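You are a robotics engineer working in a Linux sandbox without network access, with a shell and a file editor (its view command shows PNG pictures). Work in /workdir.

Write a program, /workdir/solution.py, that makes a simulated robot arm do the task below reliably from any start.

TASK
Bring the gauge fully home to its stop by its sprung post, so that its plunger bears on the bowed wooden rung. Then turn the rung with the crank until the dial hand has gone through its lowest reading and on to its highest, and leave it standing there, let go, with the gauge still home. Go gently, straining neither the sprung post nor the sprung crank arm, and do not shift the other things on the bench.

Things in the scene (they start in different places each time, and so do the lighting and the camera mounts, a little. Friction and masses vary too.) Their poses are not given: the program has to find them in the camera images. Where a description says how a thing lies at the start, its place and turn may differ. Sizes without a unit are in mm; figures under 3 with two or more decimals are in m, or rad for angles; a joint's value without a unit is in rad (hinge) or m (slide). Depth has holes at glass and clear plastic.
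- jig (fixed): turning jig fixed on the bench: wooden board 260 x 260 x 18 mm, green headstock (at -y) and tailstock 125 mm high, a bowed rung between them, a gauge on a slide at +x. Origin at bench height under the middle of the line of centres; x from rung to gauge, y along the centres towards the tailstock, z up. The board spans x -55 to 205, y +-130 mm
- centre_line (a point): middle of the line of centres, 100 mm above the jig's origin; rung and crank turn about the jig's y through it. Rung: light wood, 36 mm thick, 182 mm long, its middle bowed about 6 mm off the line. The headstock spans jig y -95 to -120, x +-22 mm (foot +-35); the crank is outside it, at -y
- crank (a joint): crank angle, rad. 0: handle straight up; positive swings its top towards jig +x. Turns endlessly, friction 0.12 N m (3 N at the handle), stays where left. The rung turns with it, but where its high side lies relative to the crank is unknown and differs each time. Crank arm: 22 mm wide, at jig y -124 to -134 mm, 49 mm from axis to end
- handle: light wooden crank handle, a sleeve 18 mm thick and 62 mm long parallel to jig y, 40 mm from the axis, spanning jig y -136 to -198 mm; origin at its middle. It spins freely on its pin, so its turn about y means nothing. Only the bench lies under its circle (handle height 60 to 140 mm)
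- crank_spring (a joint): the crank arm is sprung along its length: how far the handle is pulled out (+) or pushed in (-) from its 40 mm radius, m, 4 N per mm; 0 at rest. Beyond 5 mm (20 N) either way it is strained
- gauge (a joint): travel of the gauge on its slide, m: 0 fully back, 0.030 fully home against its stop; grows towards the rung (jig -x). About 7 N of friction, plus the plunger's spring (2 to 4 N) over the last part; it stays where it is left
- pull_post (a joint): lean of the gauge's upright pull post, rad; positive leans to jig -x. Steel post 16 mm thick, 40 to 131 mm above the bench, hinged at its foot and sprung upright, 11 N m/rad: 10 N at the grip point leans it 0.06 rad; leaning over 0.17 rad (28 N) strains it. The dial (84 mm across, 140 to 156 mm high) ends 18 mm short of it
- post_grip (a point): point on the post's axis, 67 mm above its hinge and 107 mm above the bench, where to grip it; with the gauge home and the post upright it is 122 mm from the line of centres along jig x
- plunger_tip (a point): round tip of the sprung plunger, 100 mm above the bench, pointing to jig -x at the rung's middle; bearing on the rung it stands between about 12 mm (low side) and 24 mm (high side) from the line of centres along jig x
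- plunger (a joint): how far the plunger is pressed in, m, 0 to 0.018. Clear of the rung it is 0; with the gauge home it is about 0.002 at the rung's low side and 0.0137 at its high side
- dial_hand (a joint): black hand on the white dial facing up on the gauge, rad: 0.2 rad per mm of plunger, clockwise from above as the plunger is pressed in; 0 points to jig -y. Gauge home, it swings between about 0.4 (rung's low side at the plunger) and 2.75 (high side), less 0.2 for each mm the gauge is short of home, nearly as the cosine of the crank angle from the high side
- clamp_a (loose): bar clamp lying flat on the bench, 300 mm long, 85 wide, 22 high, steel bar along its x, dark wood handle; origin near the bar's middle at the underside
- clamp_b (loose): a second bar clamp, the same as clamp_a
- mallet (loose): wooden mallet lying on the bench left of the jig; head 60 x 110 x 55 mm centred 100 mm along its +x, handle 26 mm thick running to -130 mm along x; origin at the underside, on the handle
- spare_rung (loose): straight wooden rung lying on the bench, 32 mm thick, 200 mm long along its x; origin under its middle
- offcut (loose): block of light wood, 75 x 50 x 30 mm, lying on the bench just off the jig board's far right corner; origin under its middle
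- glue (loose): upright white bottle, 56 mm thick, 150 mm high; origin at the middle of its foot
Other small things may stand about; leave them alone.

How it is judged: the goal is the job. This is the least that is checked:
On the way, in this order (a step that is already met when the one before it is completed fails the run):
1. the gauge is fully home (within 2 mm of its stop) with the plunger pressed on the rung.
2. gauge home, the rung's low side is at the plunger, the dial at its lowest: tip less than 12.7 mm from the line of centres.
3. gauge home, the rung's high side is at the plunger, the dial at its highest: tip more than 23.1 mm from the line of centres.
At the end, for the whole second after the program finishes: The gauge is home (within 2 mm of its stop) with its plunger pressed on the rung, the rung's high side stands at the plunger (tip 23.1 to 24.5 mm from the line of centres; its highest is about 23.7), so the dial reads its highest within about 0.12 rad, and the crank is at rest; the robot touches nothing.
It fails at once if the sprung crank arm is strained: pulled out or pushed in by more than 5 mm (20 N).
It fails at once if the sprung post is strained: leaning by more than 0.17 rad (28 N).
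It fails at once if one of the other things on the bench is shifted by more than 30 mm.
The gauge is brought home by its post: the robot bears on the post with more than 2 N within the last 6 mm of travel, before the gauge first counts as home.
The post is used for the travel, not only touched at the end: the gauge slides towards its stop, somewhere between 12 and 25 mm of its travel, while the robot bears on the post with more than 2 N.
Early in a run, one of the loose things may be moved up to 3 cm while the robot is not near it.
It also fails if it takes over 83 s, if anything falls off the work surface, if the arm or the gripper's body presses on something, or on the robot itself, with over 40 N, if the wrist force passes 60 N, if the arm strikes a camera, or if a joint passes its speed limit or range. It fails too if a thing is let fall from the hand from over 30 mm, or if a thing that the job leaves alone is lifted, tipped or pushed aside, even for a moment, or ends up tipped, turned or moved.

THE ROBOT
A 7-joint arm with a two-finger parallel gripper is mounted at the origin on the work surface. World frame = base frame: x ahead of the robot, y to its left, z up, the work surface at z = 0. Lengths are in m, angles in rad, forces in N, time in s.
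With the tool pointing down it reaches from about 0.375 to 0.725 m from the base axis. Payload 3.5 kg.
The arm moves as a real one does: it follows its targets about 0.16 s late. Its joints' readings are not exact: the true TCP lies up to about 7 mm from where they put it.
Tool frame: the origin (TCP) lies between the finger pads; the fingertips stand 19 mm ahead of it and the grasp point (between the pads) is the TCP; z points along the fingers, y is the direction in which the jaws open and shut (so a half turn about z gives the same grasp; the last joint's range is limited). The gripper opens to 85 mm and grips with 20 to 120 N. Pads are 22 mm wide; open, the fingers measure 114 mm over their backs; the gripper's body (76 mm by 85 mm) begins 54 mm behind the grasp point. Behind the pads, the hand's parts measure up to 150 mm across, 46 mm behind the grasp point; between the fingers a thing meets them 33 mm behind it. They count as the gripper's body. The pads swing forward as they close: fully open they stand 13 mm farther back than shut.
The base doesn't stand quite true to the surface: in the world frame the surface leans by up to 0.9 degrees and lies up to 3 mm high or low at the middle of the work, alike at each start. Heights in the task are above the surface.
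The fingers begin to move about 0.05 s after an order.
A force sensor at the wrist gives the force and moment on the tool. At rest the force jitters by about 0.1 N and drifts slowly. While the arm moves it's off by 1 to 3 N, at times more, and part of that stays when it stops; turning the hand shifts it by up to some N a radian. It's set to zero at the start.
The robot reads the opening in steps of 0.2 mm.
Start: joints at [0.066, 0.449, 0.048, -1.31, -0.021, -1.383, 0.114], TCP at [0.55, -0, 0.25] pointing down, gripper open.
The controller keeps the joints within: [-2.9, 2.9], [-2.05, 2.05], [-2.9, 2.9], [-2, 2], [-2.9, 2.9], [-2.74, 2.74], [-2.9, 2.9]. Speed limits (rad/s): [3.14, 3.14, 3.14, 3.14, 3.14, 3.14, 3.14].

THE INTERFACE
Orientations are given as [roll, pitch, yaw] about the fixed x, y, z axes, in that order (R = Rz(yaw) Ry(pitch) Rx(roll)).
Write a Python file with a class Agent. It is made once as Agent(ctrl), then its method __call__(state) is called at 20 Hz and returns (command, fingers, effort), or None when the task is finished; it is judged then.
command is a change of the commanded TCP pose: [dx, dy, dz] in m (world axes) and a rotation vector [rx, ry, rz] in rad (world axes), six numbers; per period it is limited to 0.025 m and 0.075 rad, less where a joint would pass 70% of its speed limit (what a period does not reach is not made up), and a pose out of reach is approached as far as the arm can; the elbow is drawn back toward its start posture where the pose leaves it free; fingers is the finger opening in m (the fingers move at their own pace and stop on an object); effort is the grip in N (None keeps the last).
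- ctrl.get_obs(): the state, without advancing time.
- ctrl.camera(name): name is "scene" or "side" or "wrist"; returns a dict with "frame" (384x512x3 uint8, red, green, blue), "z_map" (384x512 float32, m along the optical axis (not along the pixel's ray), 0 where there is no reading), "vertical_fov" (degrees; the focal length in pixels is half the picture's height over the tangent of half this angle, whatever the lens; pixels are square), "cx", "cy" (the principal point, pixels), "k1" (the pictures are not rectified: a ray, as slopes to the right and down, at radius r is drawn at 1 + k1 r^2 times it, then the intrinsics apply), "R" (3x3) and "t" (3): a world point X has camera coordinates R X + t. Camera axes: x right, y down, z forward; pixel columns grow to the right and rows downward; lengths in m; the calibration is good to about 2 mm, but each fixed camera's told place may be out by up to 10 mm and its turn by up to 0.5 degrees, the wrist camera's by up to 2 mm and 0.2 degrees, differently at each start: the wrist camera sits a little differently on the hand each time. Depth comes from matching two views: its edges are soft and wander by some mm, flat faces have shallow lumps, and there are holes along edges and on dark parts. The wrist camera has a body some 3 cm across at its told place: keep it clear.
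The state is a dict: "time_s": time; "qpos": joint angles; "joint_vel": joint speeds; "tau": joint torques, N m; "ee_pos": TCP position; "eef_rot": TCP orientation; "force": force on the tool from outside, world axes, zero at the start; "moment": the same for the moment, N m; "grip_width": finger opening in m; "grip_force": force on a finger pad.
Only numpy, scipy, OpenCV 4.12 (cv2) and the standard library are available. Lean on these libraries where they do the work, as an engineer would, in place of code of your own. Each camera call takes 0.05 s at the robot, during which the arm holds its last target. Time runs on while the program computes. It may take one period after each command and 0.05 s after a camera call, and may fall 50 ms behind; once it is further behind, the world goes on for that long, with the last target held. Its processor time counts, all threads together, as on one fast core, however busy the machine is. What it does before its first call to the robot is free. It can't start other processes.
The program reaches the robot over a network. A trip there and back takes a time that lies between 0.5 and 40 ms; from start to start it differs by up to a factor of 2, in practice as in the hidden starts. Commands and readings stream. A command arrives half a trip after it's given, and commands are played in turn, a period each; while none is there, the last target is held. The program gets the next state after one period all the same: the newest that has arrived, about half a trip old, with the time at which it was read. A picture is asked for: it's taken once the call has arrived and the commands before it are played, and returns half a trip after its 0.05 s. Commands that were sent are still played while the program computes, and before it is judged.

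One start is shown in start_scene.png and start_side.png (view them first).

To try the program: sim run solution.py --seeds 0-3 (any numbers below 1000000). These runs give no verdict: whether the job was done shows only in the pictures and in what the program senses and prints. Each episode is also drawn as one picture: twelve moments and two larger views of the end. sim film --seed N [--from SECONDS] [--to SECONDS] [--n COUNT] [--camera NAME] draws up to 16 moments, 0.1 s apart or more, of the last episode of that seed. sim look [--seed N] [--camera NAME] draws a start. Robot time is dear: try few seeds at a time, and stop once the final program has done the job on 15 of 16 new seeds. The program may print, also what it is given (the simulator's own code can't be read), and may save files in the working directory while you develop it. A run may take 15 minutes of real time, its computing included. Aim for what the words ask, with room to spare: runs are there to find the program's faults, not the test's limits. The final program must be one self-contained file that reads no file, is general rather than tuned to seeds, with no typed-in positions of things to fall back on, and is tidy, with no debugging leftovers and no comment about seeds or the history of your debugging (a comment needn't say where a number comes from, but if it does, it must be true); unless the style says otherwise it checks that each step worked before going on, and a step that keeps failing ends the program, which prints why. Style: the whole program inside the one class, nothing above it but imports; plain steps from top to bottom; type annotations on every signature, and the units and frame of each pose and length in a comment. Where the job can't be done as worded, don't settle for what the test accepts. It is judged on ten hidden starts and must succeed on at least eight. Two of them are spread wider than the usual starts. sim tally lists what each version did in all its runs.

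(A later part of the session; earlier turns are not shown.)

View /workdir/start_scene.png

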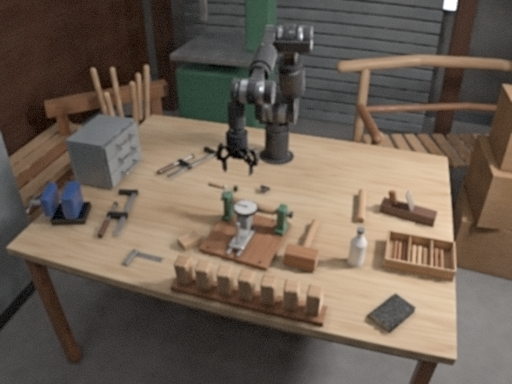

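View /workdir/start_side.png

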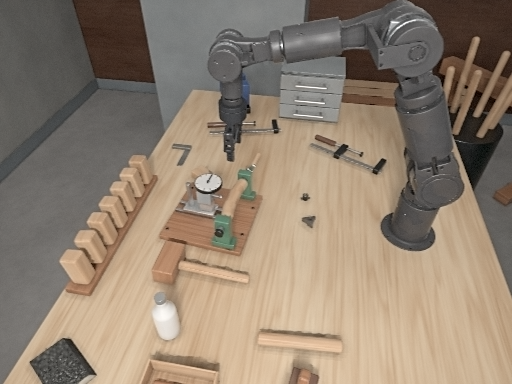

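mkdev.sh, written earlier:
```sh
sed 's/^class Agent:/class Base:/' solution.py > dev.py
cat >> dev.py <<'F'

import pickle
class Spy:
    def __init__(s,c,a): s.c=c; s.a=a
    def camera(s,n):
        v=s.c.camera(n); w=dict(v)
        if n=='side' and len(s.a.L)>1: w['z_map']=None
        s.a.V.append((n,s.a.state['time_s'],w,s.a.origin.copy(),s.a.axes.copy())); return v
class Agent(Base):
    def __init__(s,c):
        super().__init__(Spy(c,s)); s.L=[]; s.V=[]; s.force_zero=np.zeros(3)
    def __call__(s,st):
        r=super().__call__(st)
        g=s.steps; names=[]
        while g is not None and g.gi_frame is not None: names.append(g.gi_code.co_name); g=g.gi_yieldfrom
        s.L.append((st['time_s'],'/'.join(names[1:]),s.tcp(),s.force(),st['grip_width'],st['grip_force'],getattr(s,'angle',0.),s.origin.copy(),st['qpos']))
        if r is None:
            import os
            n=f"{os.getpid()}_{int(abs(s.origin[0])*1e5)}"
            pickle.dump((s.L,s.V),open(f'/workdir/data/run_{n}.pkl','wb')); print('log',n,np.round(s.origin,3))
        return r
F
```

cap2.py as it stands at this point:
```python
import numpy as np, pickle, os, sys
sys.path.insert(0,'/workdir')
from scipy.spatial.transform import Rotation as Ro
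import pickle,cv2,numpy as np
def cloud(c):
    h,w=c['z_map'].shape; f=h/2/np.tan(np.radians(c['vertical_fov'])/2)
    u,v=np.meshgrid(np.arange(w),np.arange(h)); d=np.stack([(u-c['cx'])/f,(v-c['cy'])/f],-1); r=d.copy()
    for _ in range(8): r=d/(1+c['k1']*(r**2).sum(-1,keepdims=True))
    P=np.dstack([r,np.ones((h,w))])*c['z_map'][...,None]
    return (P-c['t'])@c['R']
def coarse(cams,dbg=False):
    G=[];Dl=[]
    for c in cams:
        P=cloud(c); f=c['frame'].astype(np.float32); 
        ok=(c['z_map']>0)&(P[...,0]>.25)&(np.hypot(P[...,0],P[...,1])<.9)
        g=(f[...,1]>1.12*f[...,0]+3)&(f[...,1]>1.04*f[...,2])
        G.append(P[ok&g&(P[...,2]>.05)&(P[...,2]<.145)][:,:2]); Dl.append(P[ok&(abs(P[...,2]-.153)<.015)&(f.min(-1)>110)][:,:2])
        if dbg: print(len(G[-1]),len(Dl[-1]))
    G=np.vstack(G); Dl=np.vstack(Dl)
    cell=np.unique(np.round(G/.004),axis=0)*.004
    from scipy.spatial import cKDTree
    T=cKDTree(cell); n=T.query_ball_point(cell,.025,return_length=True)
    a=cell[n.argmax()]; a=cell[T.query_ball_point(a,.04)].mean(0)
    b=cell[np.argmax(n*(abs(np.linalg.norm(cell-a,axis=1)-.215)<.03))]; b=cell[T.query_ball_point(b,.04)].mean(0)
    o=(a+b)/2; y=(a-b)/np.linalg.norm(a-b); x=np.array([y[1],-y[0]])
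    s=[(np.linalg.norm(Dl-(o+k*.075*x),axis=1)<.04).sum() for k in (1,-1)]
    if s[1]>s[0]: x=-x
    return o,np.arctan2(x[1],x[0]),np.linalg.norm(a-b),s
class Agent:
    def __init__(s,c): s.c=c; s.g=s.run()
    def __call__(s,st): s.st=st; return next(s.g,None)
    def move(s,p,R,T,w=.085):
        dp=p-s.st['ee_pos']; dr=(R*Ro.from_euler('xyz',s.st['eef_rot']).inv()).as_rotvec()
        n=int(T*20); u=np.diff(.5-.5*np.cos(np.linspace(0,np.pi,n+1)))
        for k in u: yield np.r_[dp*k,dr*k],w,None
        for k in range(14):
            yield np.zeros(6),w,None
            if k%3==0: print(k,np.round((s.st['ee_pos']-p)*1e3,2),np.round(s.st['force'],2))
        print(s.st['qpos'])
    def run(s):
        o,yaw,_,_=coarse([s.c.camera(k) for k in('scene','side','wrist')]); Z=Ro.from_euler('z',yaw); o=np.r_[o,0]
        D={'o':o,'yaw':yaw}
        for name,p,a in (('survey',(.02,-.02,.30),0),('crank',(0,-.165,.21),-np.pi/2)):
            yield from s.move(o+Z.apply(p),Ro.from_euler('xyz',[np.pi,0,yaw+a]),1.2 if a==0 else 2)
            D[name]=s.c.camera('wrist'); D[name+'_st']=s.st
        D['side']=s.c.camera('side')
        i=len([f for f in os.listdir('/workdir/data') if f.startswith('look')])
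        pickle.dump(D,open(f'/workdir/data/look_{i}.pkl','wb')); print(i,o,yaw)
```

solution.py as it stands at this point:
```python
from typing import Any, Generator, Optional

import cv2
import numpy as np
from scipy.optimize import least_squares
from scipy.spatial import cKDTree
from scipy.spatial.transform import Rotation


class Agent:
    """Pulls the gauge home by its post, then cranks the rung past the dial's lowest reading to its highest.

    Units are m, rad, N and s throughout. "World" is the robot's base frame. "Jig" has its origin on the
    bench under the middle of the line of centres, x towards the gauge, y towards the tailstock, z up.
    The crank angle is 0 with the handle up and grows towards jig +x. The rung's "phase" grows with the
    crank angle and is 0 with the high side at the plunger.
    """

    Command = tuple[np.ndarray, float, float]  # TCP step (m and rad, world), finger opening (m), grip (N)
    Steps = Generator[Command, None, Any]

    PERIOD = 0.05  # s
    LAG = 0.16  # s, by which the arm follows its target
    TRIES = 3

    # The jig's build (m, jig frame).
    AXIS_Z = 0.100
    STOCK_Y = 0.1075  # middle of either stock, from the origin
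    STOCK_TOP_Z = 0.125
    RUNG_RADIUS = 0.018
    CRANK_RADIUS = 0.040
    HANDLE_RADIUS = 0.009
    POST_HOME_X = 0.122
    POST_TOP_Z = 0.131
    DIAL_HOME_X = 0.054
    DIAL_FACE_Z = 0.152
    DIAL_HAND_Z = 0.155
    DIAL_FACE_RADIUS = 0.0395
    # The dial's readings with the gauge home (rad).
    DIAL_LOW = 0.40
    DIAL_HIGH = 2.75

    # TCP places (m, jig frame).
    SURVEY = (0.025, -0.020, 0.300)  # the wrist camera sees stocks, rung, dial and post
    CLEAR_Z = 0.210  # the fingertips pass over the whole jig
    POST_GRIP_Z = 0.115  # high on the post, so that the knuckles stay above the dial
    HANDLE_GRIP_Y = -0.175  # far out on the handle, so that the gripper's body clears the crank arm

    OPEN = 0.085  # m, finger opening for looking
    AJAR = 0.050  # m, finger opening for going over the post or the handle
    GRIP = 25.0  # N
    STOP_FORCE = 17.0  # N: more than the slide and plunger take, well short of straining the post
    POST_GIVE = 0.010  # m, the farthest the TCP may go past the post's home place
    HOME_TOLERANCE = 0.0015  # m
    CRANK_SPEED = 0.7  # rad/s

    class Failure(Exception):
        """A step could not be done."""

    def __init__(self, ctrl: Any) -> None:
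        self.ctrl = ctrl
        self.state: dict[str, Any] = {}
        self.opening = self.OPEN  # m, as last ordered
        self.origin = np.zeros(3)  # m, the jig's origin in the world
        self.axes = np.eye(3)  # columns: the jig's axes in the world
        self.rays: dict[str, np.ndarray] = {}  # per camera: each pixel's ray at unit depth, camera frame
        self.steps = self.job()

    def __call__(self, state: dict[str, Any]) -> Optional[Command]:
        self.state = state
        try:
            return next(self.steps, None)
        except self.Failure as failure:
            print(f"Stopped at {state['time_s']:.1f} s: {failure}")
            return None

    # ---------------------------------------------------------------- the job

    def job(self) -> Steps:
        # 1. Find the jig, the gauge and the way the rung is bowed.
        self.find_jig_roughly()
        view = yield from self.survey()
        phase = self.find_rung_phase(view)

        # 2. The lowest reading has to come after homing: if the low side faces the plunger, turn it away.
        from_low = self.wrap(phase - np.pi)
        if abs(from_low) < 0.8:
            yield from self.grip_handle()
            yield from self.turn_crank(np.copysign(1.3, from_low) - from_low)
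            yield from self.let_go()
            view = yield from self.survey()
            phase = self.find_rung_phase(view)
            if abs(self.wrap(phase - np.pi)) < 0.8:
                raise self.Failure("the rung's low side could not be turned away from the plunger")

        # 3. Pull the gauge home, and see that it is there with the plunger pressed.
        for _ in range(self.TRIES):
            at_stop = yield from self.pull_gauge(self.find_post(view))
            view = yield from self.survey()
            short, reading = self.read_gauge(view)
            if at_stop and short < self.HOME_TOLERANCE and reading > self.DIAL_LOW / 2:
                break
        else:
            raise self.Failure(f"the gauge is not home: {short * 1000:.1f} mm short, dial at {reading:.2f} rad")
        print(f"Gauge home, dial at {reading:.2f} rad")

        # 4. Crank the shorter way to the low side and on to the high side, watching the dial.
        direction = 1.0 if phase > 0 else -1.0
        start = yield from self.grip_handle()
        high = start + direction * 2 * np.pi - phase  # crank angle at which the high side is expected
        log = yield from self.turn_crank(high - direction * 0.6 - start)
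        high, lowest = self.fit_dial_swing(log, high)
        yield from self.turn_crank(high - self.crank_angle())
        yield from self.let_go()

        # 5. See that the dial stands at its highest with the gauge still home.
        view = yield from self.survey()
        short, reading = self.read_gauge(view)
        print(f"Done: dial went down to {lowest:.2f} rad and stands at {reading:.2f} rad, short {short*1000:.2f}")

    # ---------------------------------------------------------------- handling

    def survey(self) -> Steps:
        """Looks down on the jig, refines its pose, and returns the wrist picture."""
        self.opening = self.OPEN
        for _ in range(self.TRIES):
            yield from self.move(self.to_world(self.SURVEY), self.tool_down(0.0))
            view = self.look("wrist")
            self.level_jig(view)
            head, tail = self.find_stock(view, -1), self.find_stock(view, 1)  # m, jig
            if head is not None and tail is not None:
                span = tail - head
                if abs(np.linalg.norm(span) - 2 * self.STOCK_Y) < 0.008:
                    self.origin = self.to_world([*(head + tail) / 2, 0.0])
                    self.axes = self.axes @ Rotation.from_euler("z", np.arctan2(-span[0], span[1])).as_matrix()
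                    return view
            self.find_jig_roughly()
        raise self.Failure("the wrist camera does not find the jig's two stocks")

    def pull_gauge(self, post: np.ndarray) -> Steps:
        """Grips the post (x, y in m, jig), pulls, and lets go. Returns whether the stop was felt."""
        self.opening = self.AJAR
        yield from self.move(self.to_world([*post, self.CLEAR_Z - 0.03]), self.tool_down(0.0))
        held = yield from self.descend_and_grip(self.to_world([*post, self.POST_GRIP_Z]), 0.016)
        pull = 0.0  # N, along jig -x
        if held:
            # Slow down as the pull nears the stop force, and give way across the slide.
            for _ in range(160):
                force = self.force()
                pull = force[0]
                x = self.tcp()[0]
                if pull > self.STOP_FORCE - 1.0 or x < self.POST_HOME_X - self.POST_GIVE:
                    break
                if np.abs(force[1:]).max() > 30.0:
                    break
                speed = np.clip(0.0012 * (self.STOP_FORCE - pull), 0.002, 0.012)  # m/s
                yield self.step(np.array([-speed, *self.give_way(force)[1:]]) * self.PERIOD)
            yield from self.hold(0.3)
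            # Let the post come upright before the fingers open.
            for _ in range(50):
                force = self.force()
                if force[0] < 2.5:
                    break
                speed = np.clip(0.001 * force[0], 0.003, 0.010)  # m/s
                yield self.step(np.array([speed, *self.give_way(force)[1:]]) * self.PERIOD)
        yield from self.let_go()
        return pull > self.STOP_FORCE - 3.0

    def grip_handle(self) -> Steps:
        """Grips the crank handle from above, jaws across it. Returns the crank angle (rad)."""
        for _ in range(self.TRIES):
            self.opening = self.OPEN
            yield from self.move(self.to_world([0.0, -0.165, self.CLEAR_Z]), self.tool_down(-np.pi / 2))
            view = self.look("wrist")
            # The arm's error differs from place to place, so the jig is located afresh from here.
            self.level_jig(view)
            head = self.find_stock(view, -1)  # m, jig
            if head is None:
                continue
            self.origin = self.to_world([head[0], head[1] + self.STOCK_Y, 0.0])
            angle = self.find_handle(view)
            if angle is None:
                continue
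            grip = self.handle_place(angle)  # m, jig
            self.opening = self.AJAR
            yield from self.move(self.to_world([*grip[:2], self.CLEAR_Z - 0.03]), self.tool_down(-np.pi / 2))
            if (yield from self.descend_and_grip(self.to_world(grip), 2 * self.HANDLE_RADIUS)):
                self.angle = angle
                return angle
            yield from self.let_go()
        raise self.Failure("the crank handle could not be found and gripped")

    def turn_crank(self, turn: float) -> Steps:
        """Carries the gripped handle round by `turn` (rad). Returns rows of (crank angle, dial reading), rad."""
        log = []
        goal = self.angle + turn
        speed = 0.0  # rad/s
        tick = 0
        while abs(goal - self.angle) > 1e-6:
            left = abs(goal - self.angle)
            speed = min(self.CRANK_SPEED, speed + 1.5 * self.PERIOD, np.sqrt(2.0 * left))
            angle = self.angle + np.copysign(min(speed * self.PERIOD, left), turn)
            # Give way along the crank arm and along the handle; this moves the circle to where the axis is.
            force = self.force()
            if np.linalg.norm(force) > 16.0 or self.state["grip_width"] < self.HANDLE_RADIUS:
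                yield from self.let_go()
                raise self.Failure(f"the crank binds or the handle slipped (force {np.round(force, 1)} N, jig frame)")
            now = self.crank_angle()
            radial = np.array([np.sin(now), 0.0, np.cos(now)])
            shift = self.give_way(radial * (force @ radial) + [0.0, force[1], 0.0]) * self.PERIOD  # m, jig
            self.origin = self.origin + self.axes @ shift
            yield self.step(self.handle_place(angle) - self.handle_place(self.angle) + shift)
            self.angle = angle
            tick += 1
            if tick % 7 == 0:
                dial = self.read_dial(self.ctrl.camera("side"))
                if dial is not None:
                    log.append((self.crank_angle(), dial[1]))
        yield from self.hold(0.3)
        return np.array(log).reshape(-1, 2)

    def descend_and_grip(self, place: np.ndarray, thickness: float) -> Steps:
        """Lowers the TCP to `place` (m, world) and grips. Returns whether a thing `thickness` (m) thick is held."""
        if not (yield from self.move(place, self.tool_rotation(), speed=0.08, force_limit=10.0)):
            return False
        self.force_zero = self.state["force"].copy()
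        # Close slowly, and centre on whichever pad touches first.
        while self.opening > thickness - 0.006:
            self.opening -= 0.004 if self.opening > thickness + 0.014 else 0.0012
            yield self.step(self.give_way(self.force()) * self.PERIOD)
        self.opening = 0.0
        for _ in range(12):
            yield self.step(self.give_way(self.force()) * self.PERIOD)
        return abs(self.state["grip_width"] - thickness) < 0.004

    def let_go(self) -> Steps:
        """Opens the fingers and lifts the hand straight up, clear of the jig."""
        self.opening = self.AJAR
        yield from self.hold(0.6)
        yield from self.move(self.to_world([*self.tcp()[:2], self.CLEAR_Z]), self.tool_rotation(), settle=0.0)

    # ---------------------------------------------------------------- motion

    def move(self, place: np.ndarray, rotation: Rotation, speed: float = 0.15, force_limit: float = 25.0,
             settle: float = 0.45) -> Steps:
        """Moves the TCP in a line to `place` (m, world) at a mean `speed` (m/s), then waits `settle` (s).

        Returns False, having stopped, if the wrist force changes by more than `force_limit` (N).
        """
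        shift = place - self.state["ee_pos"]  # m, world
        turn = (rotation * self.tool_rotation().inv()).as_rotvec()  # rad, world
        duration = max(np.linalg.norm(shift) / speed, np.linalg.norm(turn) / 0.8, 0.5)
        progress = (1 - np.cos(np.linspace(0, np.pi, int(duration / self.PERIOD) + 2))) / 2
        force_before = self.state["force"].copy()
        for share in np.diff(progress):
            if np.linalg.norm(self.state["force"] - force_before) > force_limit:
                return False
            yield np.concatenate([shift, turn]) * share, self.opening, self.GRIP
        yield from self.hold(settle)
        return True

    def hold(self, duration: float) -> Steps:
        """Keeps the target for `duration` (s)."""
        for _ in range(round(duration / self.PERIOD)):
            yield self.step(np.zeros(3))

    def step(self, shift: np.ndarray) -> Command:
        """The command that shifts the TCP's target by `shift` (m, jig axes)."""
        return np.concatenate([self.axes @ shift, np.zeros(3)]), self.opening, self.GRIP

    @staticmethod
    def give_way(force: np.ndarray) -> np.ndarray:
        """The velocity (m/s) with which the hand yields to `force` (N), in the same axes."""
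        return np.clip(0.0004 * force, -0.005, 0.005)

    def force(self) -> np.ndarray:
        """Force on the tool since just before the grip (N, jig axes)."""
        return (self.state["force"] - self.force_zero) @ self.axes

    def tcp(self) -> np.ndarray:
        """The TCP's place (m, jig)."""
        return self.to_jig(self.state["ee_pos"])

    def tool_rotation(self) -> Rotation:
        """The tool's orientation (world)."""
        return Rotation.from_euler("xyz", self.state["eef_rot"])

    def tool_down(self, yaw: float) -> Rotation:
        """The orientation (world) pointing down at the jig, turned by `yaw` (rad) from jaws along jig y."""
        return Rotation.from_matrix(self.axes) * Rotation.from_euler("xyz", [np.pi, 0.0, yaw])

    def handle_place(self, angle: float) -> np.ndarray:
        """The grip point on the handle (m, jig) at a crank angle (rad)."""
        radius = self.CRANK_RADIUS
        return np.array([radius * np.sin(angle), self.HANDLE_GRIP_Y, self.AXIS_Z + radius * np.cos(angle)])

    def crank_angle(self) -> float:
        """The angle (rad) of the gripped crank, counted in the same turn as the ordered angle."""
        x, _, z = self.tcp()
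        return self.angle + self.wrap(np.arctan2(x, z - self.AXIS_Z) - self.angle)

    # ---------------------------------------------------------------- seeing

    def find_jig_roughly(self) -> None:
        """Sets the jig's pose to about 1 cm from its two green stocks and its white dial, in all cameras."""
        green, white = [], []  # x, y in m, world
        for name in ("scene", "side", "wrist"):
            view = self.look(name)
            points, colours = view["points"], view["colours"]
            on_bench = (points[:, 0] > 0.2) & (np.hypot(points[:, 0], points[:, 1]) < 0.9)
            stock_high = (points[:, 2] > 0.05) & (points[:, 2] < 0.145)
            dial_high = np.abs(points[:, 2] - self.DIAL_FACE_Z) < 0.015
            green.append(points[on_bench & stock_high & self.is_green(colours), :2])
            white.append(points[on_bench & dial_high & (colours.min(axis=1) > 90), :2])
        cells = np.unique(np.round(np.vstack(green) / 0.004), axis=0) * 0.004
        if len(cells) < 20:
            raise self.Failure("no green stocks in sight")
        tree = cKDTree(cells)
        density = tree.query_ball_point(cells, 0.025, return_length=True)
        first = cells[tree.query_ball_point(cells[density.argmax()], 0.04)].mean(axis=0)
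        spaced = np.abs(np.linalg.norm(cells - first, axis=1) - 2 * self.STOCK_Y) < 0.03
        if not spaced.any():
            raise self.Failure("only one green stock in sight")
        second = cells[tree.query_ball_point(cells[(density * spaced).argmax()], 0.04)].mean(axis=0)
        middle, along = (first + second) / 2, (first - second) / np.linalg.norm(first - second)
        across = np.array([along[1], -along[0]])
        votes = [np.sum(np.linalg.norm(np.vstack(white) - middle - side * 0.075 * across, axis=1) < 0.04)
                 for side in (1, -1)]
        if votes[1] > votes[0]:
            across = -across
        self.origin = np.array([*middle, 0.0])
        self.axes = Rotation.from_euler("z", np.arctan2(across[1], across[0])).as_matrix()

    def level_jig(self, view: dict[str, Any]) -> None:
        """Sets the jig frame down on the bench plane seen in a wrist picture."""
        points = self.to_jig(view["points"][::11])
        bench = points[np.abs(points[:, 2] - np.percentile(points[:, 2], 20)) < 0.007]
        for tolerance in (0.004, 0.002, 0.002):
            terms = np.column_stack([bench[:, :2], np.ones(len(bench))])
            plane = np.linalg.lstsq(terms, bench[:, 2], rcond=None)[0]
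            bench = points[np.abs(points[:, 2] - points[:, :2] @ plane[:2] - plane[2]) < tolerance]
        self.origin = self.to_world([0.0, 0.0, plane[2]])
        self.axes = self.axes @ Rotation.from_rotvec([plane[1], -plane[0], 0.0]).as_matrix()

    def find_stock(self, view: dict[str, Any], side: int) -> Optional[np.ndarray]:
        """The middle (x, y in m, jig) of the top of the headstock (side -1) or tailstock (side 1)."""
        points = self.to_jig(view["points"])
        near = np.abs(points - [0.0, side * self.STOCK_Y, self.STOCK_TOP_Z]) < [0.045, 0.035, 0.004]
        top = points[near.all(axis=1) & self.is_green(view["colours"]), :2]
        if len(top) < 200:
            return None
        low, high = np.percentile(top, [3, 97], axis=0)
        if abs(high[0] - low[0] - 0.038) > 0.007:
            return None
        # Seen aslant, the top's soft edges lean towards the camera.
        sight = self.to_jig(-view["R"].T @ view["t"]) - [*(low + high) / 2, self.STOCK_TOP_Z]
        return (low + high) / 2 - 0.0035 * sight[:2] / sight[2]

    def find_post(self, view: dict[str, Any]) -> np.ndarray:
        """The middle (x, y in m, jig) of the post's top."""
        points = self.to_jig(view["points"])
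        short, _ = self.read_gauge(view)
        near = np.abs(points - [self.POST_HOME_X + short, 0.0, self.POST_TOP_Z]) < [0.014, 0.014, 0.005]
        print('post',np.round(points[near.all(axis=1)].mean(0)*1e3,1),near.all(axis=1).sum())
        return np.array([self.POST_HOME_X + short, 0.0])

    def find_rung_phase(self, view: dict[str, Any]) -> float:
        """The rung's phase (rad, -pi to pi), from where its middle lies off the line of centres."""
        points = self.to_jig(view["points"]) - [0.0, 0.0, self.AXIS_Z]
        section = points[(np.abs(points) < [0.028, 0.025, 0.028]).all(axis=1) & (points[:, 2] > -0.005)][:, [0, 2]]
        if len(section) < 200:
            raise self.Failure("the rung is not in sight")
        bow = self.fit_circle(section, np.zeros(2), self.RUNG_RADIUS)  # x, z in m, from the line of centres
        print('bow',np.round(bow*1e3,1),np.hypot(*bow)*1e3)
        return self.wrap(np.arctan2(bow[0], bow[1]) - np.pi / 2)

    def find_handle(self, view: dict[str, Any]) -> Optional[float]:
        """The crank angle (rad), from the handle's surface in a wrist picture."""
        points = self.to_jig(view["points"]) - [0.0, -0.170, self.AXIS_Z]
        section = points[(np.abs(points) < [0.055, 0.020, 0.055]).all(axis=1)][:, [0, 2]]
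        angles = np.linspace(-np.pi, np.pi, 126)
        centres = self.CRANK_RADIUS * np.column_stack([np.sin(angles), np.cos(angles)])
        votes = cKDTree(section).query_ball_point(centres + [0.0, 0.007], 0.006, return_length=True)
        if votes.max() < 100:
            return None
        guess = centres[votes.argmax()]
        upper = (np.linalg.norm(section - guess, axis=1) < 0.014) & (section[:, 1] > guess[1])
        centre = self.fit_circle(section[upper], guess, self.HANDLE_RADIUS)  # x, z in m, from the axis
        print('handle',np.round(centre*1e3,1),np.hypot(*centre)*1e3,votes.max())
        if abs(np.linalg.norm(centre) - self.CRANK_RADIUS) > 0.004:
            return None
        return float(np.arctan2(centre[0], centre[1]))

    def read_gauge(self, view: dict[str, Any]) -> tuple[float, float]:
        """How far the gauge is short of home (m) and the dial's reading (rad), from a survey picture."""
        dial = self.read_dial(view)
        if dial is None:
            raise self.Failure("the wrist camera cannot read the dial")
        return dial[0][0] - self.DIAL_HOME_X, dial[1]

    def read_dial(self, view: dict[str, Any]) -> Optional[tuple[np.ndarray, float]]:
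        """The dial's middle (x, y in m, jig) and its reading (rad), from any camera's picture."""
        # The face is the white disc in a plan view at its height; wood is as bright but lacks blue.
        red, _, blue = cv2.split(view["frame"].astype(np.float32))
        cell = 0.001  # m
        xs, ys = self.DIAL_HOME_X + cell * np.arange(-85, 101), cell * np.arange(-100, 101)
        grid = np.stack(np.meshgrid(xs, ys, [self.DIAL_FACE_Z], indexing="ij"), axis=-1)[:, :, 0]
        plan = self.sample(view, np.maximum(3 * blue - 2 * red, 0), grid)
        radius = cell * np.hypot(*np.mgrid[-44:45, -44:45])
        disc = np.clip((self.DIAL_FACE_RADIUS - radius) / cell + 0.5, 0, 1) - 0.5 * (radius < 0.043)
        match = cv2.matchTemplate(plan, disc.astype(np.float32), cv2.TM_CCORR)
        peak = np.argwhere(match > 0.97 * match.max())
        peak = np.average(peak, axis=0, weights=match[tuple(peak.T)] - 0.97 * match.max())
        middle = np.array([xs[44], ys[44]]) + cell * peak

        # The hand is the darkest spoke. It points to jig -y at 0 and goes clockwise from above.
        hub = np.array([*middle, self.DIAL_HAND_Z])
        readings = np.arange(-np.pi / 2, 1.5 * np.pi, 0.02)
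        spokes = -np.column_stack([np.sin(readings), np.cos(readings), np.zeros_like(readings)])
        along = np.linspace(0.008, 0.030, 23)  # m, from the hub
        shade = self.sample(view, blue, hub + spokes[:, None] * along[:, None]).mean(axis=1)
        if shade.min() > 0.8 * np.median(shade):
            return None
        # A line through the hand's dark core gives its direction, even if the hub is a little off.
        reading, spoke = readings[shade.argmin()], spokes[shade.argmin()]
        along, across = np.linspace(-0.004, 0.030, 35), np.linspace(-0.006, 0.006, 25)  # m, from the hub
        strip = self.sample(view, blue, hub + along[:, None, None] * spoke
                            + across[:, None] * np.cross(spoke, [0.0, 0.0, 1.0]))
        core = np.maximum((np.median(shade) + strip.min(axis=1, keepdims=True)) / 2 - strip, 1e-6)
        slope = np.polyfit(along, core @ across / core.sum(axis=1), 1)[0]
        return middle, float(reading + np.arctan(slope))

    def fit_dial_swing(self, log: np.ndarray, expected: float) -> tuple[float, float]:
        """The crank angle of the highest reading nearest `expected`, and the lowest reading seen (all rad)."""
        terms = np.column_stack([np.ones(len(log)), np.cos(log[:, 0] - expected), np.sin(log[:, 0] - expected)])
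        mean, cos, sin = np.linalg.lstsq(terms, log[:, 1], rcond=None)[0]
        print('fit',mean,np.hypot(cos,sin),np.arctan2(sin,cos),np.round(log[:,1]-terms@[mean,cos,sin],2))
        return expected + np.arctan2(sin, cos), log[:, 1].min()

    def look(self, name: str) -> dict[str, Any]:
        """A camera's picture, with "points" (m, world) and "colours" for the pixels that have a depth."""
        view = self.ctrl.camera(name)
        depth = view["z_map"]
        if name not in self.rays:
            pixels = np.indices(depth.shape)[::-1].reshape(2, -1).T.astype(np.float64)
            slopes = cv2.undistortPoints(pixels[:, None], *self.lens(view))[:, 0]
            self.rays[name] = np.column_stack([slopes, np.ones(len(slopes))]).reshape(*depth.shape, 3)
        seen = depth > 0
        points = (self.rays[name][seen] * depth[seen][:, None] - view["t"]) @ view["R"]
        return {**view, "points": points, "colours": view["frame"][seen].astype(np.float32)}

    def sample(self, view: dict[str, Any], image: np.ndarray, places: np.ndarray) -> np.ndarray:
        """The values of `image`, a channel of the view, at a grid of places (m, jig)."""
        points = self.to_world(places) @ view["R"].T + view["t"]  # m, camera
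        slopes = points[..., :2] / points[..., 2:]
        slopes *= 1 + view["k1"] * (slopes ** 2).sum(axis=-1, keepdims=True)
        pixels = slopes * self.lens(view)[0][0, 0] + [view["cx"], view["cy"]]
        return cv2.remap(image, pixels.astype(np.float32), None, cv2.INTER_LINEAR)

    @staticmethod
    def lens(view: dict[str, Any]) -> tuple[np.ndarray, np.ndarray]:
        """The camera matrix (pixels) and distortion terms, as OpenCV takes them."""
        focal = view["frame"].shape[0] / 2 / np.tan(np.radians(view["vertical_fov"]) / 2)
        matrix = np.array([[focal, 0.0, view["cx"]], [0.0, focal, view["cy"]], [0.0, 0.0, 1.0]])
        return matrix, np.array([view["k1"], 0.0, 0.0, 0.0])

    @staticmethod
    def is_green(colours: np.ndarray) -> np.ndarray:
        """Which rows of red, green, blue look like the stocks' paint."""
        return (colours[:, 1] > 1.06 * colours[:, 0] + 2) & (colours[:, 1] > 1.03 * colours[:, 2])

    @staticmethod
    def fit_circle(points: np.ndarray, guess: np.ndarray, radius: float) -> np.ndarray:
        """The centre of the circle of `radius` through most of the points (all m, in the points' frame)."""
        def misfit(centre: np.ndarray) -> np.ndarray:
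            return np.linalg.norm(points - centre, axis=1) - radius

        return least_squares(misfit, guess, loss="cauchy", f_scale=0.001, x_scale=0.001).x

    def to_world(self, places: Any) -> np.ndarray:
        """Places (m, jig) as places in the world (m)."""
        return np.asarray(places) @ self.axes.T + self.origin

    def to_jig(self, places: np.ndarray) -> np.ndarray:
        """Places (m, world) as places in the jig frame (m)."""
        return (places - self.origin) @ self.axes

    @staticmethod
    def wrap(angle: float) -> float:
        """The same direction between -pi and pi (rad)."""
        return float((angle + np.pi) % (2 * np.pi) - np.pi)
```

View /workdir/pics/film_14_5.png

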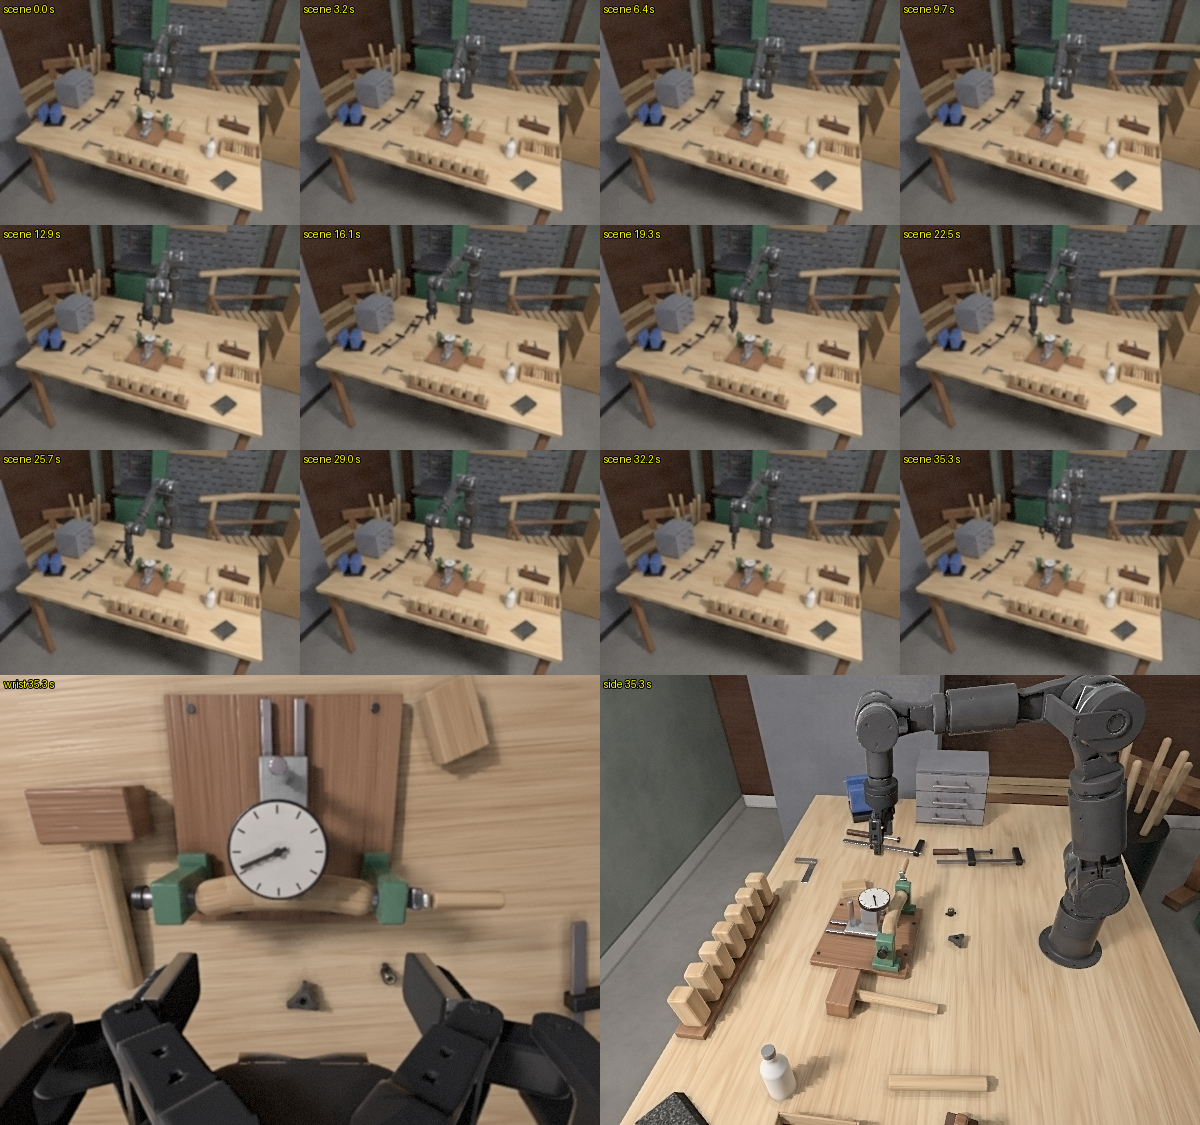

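```bash
cd /workdir; python3 - <<'E'
s=open('solution.py').read()
a=s.index("    # ---------------------------------------------------------------- the job"); b=s.index("    def hold(")
s=s[:a]+'''    # ---------------------------------------------------------------- the job

    def job(self) -> Steps:
        """Runs the steps in turn. Each one checks its result, and is tried again if it fails."""
        for step in (self.locate_jig, self.turn_low_side_away, self.bring_gauge_home, self.crank_to_highest):
            for _ in range(self.TRIES):
                try:
                    yield from step()
                    break
                except self.Failure as failure:
                    print(f"{step.__name__}: {failure}")
                    yield from self.let_go()
            else:
                print(f"Giving up: {step.__name__} failed {self.TRIES} times")
                return

    def locate_jig(self) -> Steps:
        """Step 1: finds the jig, and the way the rung is bowed."""
        self.find_jig_roughly()
        self.phase = self.find_rung_phase((yield from self.survey()))

    def turn_low_side_away(self) -> Steps:
        """Step 2: the lowest reading is to come after homing, so the low side must not face the plunger yet."""
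        from_low = self.wrap(self.phase - np.pi)  # rad
        if abs(from_low) > self.LOW_MARGIN:
            return
        yield from self.grip_handle()
        yield from self.turn_crank(np.copysign(self.LOW_MARGIN + 0.5, from_low) - from_low)
        yield from self.let_go()
        self.phase = self.find_rung_phase((yield from self.survey()))
        if abs(self.wrap(self.phase - np.pi)) <= self.LOW_MARGIN:
            raise self.Failure("the rung's low side still faces the plunger")

    def bring_gauge_home(self) -> Steps:
        """Step 3: pulls the gauge against its stop by the post."""
        short, _ = self.read_gauge((yield from self.survey()))
        self.opening = self.AJAR
        yield from self.move([self.POST_HOME_X + short, 0.0, self.HOVER_Z], self.tool_down(0.0))
        yield from self.descend_and_grip([self.POST_HOME_X + short, 0.0, self.POST_GRIP_Z], self.POST_RADIUS)
        pull = yield from self.pull_post()
        yield from self.let_go()
        short, reading = self.read_gauge((yield from self.survey()))
        if short > self.HOME_TOLERANCE or reading < self.DIAL_LOW / 2:
            raise self.Failure(f"pulled with {pull:.0f} N, but the gauge is {short * 1000:.1f} mm short of home "
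                               f"and the dial reads {reading:.2f} rad")
        self.gauge_home = True
        print(f"Gauge home after a pull of {pull:.0f} N; the dial reads {reading:.2f} rad")

    def crank_to_highest(self) -> Steps:
        """Step 4: cranks the shorter way to the low side and on to the high side, and leaves it there."""
        if not self.gauge_home:
            yield from self.bring_gauge_home()
        yield from self.grip_handle()
        self.phase = self.wrap(self.phase)
        high = np.copysign(2 * np.pi, self.phase)  # rad, the phase at which to stop
        # Pause before the high side, and let the dial's swing so far say exactly where it is.
        swing = yield from self.turn_crank(high - np.copysign(0.6, high) - self.phase)
        self.phase += self.fit_phase_error(swing)
        yield from self.turn_crank(high - self.phase)
        yield from self.let_go()
        short, reading = self.read_gauge((yield from self.survey()))
        self.gauge_home = short <= self.HOME_TOLERANCE
        if not self.gauge_home:
            raise self.Failure(f"the gauge has slid {short * 1000:.1f} mm back")
        if reading < self.DIAL_HIGH - self.DIAL_TOLERANCE:
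            raise self.Failure(f"the dial stands at {reading:.2f} rad, below its highest")
        lowest = f"{swing[:, 1].min():.2f} rad" if len(swing) else "a reading not seen"
        print(f"Done: the dial went down to {lowest} and stands at {reading:.2f} rad, with the gauge home")

    # ---------------------------------------------------------------- handling

    def survey(self) -> Steps:
        """Looks down on the jig, refines its pose, and returns the wrist picture."""
        self.opening = self.OPEN
        yield from self.move(self.SURVEY, self.tool_down(0.0))
        view = self.look("wrist")
        self.level_jig(view)
        head, tail = self.find_stock(view, -1), self.find_stock(view, 1)  # m, jig
        span = tail - head
        if abs(np.linalg.norm(span) - 2 * self.STOCK_Y) > 0.008:
            raise self.Failure("the stocks seen are the wrong distance apart")
        self.origin = self.to_world([*(head + tail) / 2, 0.0])
        self.axes = self.axes @ Rotation.from_euler("z", np.arctan2(-span[0], span[1])).as_matrix()
        return view

    def pull_post(self) -> Steps:
        """Pulls the gripped post until the gauge stops, then eases off. Returns the last pull (N)."""
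        # Slow down as the pull nears the stop force, and give way across the slide.
        for _ in range(round(10.0 / self.PERIOD)):
            force = self.force()
            pull = force[0]  # N
            past_home = self.POST_HOME_X - self.tcp()[0]  # m, taken up by the post's lean
            at_stop = pull > self.STOP_FORCE and past_home > 0.003
            if at_stop or np.linalg.norm(force) > self.POST_FORCE_LIMIT or past_home > self.POST_GIVE_LIMIT:
                break
            speed = np.clip(0.0012 * (self.STOP_FORCE + 1.0 - pull), 0.002, 0.012)  # m/s
            yield self.step(np.array([-speed, *self.give_way(force)[1:]]) * self.PERIOD)
        yield from self.hold(0.3)
        # Take the load off the post before the fingers open.
        for _ in range(round(2.5 / self.PERIOD)):
            force = self.force()
            if force[0] < 3.0:
                break
            speed = min(0.001 * force[0], 0.010)  # m/s
            yield self.step(np.array([speed, *self.give_way(force)[1:]]) * self.PERIOD)
        return pull

    def grip_handle(self) -> Steps:
        """Finds the crank handle and grips it from above, jaws across it."""
        self.opening = self.OPEN
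        yield from self.move(self.CRANK_VIEW, self.tool_down(-np.pi / 2))
        view = self.look("wrist")
        # The arm's error differs from pose to pose, so the jig is located afresh from here.
        self.level_jig(view)
        head = self.find_stock(view, -1)  # m, jig
        self.origin = self.to_world([head[0], head[1] + self.STOCK_Y, 0.0])
        self.crank = self.find_crank_angle(view)
        grip = self.handle_place(self.crank)  # m, jig
        self.opening = self.AJAR
        yield from self.move([*grip[:2], self.HOVER_Z], self.tool_down(-np.pi / 2))
        yield from self.descend_and_grip(grip, self.HANDLE_RADIUS)

    def turn_crank(self, turn: float) -> Steps:
        """Carries the gripped handle round by `turn` (rad). Returns rows of (phase, dial reading), in rad."""
        swing = []
        left, speed, ticks = abs(turn), 0.0, 0  # rad, rad/s, periods
        while left > 1e-6:
            force, angle = self.force(), self.crank_angle()
            radial = np.array([np.sin(angle), 0.0, np.cos(angle)])  # along the crank arm, jig axes
            if abs(force @ radial) > self.CRANK_FORCE_LIMIT or np.linalg.norm(force) > 1.5 * self.CRANK_FORCE_LIMIT:
                raise self.Failure(f"the crank binds, with {np.linalg.norm(force):.0f} N")
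            if self.state["grip_width"] < self.HANDLE_RADIUS:
                raise self.Failure("the handle has slipped from the fingers")

            # Giving way along the crank arm and along the handle moves the circle onto the true axis.
            shift = self.give_way(radial * (force @ radial) + [0.0, force[1], 0.0]) * self.PERIOD  # m, jig axes
            self.origin = self.to_world(shift)
            speed = min(self.CRANK_SPEED, speed + 1.5 * self.PERIOD, np.sqrt(2.0 * left))
            advance = np.copysign(min(speed * self.PERIOD, left), turn)  # rad
            yield self.step(self.handle_place(self.crank + advance) - self.handle_place(self.crank) + shift)
            self.crank += advance
            self.phase += advance
            left -= abs(advance)

            # The wrist camera cannot see the dial from here; the side camera can.
            ticks += 1
            dial = self.read_dial(self.ctrl.camera("side")) if ticks % 7 == 0 else None
            if dial is not None:
                swing.append((self.phase + self.crank_angle() - self.crank, dial[1]))
        yield from self.hold(0.3)
        return np.array(swing).reshape(-1, 2)

    def descend_and_grip(self, place: ArrayLike, radius: float) -> Steps:
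        """Lowers the TCP to `place` (m, jig) and grips a round bar of `radius` (m) there."""
        yield from self.move(place, self.tool_rotation(), speed=0.08, force_limit=10.0)
        self.force_zero = self.state["force"].copy()
        # Close slowly over the last part, giving way to whichever pad touches first.
        while self.opening > 2 * radius - 0.006:
            self.opening -= 0.004 if self.opening > 2 * radius + 0.014 else 0.001
            yield self.step(self.give_way(self.force()) * self.PERIOD)
        self.opening = 0.0
        for _ in range(round(0.3 / self.PERIOD)):
            yield self.step(self.give_way(self.force()) * self.PERIOD)
        width = self.state["grip_width"]  # m
        if abs(width - 2 * radius) > 0.004:
            raise self.Failure(f"the fingers closed to {width * 1000:.0f} mm instead of {radius * 2000:.0f} mm")

    def let_go(self) -> Steps:
        """Opens the fingers and lifts the hand straight up, clear of the jig."""
        self.opening = max(self.opening, self.AJAR)
        yield from self.hold(0.6)
        x, y, z = self.tcp()  # m, jig
        yield from self.move([x, y, max(z, self.CLEAR_Z)], self.tool_rotation(), force_limit=np.inf)

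    # ---------------------------------------------------------------- motion

    def move(self, place: ArrayLike, rotation: Rotation, speed: float = 0.15, force_limit: float = 20.0) -> Steps:
        """Moves the TCP in a line to `place` (m, jig) and `rotation` (world) at a mean `speed` (m/s), and settles.

        Fails if the wrist force changes by more than `force_limit` (N) on the way.
        """
        shift = self.to_world(place) - self.state["ee_pos"]  # m, world
        turn = (rotation * self.tool_rotation().inv()).as_rotvec()  # rad, world
        duration = max(np.linalg.norm(shift) / speed, np.linalg.norm(turn) / 0.8, 0.3)  # s
        progress = (1 - np.cos(np.linspace(0, np.pi, int(duration / self.PERIOD) + 2))) / 2
        force_before = self.state["force"].copy()
        for share in [*np.diff(progress), *np.zeros(round(self.SETTLE / self.PERIOD))]:
            if np.linalg.norm(self.state["force"] - force_before) > force_limit:
                raise self.Failure("the hand ran into something")
            yield np.concatenate([shift, turn]) * share, self.opening, self.GRIP

'''+s[b:]
s=s.replace('''        return self.angle + self.wrap(np.arctan2(x, z - self.AXIS_Z) - self.angle)''','''        return self.crank + self.wrap(np.arctan2(x, z - self.AXIS_Z) - self.crank)''')
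s=s.replace("x, _, z = self.tcp()\n","x, _, z = self.tcp()  # m, jig\n")
a=s.index("    PERIOD = "); b=s.index("    # ---------------------------------------------------------------- the job")
s=s[:a]+'''    PERIOD = 0.05  # s
    SETTLE = 0.45  # s, for the arm to catch up with its target
    TRIES = 3

    # The jig's build (m, jig).
    AXIS_Z = 0.100
    STOCK_Y = 0.1075  # middle of either stock, from the origin
    STOCK_TOP_Z = 0.125
    RUNG_RADIUS = 0.018
    CRANK_RADIUS = 0.040
    HANDLE_RADIUS = 0.009
    POST_RADIUS = 0.008
    POST_HOME_X = 0.122
    DIAL_HOME_X = 0.054
    DIAL_FACE_Z = 0.152
    DIAL_HAND_Z = 0.155
    DIAL_FACE_RADIUS = 0.0395

    # TCP places (m, jig).
    SURVEY = (0.025, -0.020, 0.300)  # the wrist camera sees stocks, rung and dial
    CRANK_VIEW = (0.0, -0.165, 0.210)  # the wrist camera sees headstock and handle
    CLEAR_Z = 0.210  # the fingertips pass over the whole jig
    HOVER_Z = 0.180  # the fingertips are just above the post or the handle
    POST_GRIP_Z = 0.115  # high on the post, so that the knuckles stay above the dial
    HANDLE_GRIP_Y = -0.175  # far out on the handle, so that the gripper's body clears the crank arm

    OPEN = 0.085  # m, finger opening for looking
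    AJAR = 0.050  # m, finger opening for going over the post or the handle
    GRIP = 25.0  # N
    STOP_FORCE = 16.0  # N, more than the slide and the plunger take together
    POST_FORCE_LIMIT = 21.0  # N; held at POST_GRIP_Z the post is strained by 25 N
    POST_GIVE_LIMIT = 0.010  # m of lean at the grip; there the post is strained by 0.0128 m
    CRANK_FORCE_LIMIT = 13.0  # N along the crank arm, which is strained by 20 N
    CRANK_SPEED = 0.7  # rad/s
    HOME_TOLERANCE = 0.001  # m, along jig x
    LOW_MARGIN = 0.8  # rad of phase to keep from the low side while homing
    DIAL_LOW = 0.40  # rad, lowest reading with the gauge home
    DIAL_HIGH = 2.75  # rad, highest reading with the gauge home
    DIAL_TOLERANCE = 0.08  # rad

    class Failure(Exception):
        """A step did not work."""

    def __init__(self, ctrl: Any) -> None:
        self.ctrl = ctrl
        self.state: dict[str, Any] = {}
        self.opening = self.OPEN  # m, as last ordered
        self.force_zero = np.zeros(3)  # N, world: the force reading just before the last grip
        self.origin = np.zeros(3)  # m, world: the jig's origin
        self.axes = np.eye(3)  # columns: the jig's axes in the world
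        self.crank = 0.0  # rad, the ordered crank angle while the handle is gripped
        self.phase = 0.0  # rad, the rung's phase
        self.gauge_home = False
        self.rays: dict[str, np.ndarray] = {}  # per camera: each pixel's ray at unit depth, camera frame
        self.steps = self.job()

    def __call__(self, state: dict[str, Any]) -> Optional[Command]:
        self.state = state
        return next(self.steps, None)

'''+s[b:]
a=s.index("    def find_stock"); b=s.index("    def read_gauge")
s=s[:a]+'''    def find_stock(self, view: dict[str, Any], side: int) -> np.ndarray:
        """The middle (x, y in m, jig) of the top of the headstock (side -1) or tailstock (side 1)."""
        points = self.to_jig(view["points"])  # m, jig
        near = np.abs(points - [0.0, side * self.STOCK_Y, self.STOCK_TOP_Z]) < [0.045, 0.035, 0.004]
        top = points[near.all(axis=1) & self.is_green(view["colours"]), :2]
        if len(top) < 200:
            raise self.Failure("a stock is not where it was expected")
        low, high = np.percentile(top, [3, 97], axis=0)
        if abs(high[0] - low[0] - 0.038) > 0.007:
            raise self.Failure("a stock's top is not wholly in sight")
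        # Seen aslant, the top's soft edges lean towards the camera.
        sight = self.to_jig(-view["R"].T @ view["t"]) - [*(low + high) / 2, self.STOCK_TOP_Z]  # m, jig axes
        return (low + high) / 2 - 0.0035 * sight[:2] / sight[2]

    def find_rung_phase(self, view: dict[str, Any]) -> float:
        """The rung's phase (rad, -pi to pi), from where its middle lies off the line of centres."""
        points = self.to_jig(view["points"]) - [0.0, 0.0, self.AXIS_Z]  # m, jig axes, from the rung's middle
        section = points[(np.abs(points) < [0.028, 0.025, 0.028]).all(axis=1) & (points[:, 2] > -0.005)][:, [0, 2]]
        if len(section) < 200:
            raise self.Failure("the rung is not in sight")
        bow = self.fit_circle(section, np.zeros(2), self.RUNG_RADIUS)  # x, z in m, from the line of centres
        if not 0.003 < np.linalg.norm(bow) < 0.009:
            raise self.Failure("the rung's bow cannot be made out")
        return self.wrap(np.arctan2(bow[0], bow[1]) - np.pi / 2)

    def find_crank_angle(self, view: dict[str, Any]) -> float:
        """The crank angle (rad), from the handle's upper surface in a wrist picture."""
        points = self.to_jig(view["points"]) - [0.0, -0.170, self.AXIS_Z]  # m, jig axes, from the crank's axis
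        section = points[(np.abs(points) < [0.055, 0.020, 0.055]).all(axis=1)][:, [0, 2]]
        angles = np.linspace(-np.pi, np.pi, 126)
        centres = self.CRANK_RADIUS * np.column_stack([np.sin(angles), np.cos(angles)])
        votes = cKDTree(section).query_ball_point(centres + [0.0, 0.007], 0.006, return_length=True)
        if votes.max() < 100:
            raise self.Failure("the handle is not in sight")
        guess = centres[votes.argmax()]
        upper = (np.linalg.norm(section - guess, axis=1) < 0.014) & (section[:, 1] > guess[1])
        centre = self.fit_circle(section[upper], guess, self.HANDLE_RADIUS)  # x, z in m, from the axis
        if abs(np.linalg.norm(centre) - self.CRANK_RADIUS) > 0.003:
            raise self.Failure("the handle seen does not lie on the crank's circle")
        return float(np.arctan2(centre[0], centre[1]))

'''+s[b:]
a=s.index("    def fit_dial_swing"); b=s.index("    def look(")
s=s[:a]+'''    def fit_phase_error(self, swing: np.ndarray) -> float:
        """What to add to the phase (rad) so that it fits rows of (phase, dial reading), both in rad."""
        amplitude = (self.DIAL_HIGH - self.DIAL_LOW) / 2  # rad

        def misfit(unknowns: np.ndarray) -> np.ndarray:
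            phase = swing[:, 0] + unknowns[0]
            # A round tip on an eccentric round section follows a cosine with a small second harmonic.
            return unknowns[1] + amplitude * np.cos(phase) + 0.085 * np.cos(2 * phase) - swing[:, 1]

        if len(swing) >= 8:
            fit = least_squares(misfit, [0.0, self.DIAL_LOW + amplitude], loss="cauchy", f_scale=0.05)
            if np.median(np.abs(fit.fun)) < 0.1:
                return float(fit.x[0])
        print("The side camera could not follow the dial; going by the rung's bow")
        return 0.0

'''+s[b:]
s=s.replace('''        points = self.to_jig(view["points"][::11])
''','''        points = self.to_jig(view["points"][::11])  # m, jig
        points = points[np.abs(points[:, 2]) < 0.03]
        if len(points) < 1000:
            raise self.Failure("the bench is not in sight")
''')
s=s.replace("from typing import Any, Generator, Optional\n\nimport cv2\nimport numpy as np\n","from typing import Any, Generator, Optional\n\nimport cv2\nimport numpy as np\nfrom numpy.typing import ArrayLike\n").replace("places: Any","places: ArrayLike")
open('solution.py','w').write(s)

m=open('mkdev.sh').read()
m=m.replace("getattr(s,'angle',0.)","s.crank").replace("            import os\n","""            import os
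            T=[l for l in s.L if l[1].endswith('turn_crank') or (l[4]<.03 and 'grip_handle' in l[1])]
            if T:
                fr=[abs(l[3]@(np.array([l[2][0],0,l[2][2]-.1])/np.hypot(l[2][0],l[2][2]-.1))) for l in T]
                P=[l for l in s.L if 'pull_post' in l[1]]
                print('maxFr %.1f maxF %.1f | post minx %.1f maxF'%(max(fr),max(np.linalg.norm(l[3]) for l in T),min(l[2][0] for l in P)*1e3),np.round(np.abs([l[3] for l in P]).max(0),1),'q4',round(max(l[8][3] for l in s.L),2),round(min(l[8][3] for l in s.L),2),s.notes)
""").replace("s.L=[];","s.L=[]; s.notes=[];").replace("    def __call__(s,st):","""    def read_gauge(s,v):
        r=super().read_gauge(v); s.notes.append('short %.1f'%(r[0]*1e3)); return r
    def find_rung_phase(s,v):
        r=super().find_rung_phase(v); s.notes.append('ph %.2f'%r); return r
    def find_crank_angle(s,v):
        r=super().find_crank_angle(v); s.notes.append('cr %.2f'%r); return r
    def fit_phase_error(s,v):
        r=super().fit_phase_error(v); s.notes.append('err %.2f n %d'%(r,len(v))); return r
    def __call__(s,st):""")
open('mkdev.sh','w').write(m)
E
sh mkdev.sh; python3 - <<'E'
import pickle,numpy as np
L,V=pickle.load(open('/workdir/data/run_6840_53887.pkl','rb'))
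L=[l for l in L if abs(l[8][2])<.08]
q=np.array([l[8] for l in L]); P=np.array([l[7]+0 for l in L])
print(q[:,3].max(), q[q[:,3].argmax()])
E
sim run dev.py --seeds 6-9
```

```text
-1.0407388691169968 [-0.06429286  0.61246293  0.077736   -1.04073887 -0.04678252 -1.49252616
  0.16095034]
seed 6: ran (36.18 s, 0.23 s of it while the program computed)
  peaks (forces smoothed over 0.04 s; joint_speed as a share of its limit): {'wrist_N': 16.16, 'joint_speed': 0.3}
  printed:
    Gauge home after a pull of 16 N; the dial reads 1.55 rad
    Done: the dial went down to 0.37 rad and stands at 2.74 rad, with the gauge home
    maxFr 3.1 maxF 6.4 | post minx 115.0 maxF [16.4  3.2  6.8] q4 -1.06 -1.69 ['ph 1.61', 'short 22.2', 'short -1.0', 'cr 1.17', 'err -0.13 n 18', 'short -0.8']
    log 10127_49100 [ 0.491 -0.061  0.006]
seed 7: ran (38.31 s, 0.17 s of it while the program computed)
  peaks (forces smoothed over 0.04 s; joint_speed as a share of its limit): {'wrist_N': 16.36, 'joint_speed': 0.3}
  printed:
    Gauge home after a pull of 16 N; the dial reads 2.67 rad
    Done: the dial went down to 0.36 rad and stands at 2.75 rad, with the gauge home
    maxFr 4.9 maxF 6.4 | post minx 113.9 maxF [16.7  3.4  6.3] q4 -1.01 -1.74 ['ph 0.45', 'short 28.6', 'short -1.0', 'cr -0.50', 'err -0.12 n 22', 'short -1.1']
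    log 10125_49779 [ 0.498 -0.024  0.006]
seed 8: ran (37.98 s, 0.22 s of it while the program computed)
  peaks (forces smoothed over 0.04 s; joint_speed as a share of its limit): {'wrist_N': 16.64, 'joint_speed': 0.31}
  printed:
    Gauge home after a pull of 16 N; the dial reads 2.46 rad
    Done: the dial went down to 0.34 rad and stands at 2.75 rad, with the gauge home
    maxFr 2.9 maxF 5.8 | post minx 114.1 maxF [16.5  4.5  7.6] q4 -0.88 -1.73 ['ph 0.74', 'short 24.3', 'short -1.0', 'cr 0.90', 'err -0.09 n 21', 'short -0.8']
    log 10129_50607 [0.506 0.165 0.007]
seed 9: ran (36.58 s, 0.17 s of it while the program computed)
  peaks (forces smoothed over 0.04 s; joint_speed as a share of its limit): {'wrist_N': 16.22, 'joint_speed': 0.3}
  printed:
    Gauge home after a pull of 16 N; the dial reads 1.58 rad
    Done: the dial went down to 0.36 rad and stands at 2.75 rad, with the gauge home
    maxFr 5.0 maxF 6.1 | post minx 114.5 maxF [16.4  5.3  8.2] q4 -1.28 -1.67 ['ph 1.52', 'short 20.1', 'short -1.2', 'cr 0.53', 'err -0.09 n 18', 'short -0.8']
    log 10130_43709 [ 0.437 -0.116  0.007]
seed 6 drawn, picture: /workdir/pics/film_18_6.png
seed 7 drawn, picture: /workdir/pics/film_18_7.png
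seed 8 drawn, picture: /workdir/pics/film_18_8.png
seed 9 drawn, picture: /workdir/pics/film_18_9.png
4 run
```

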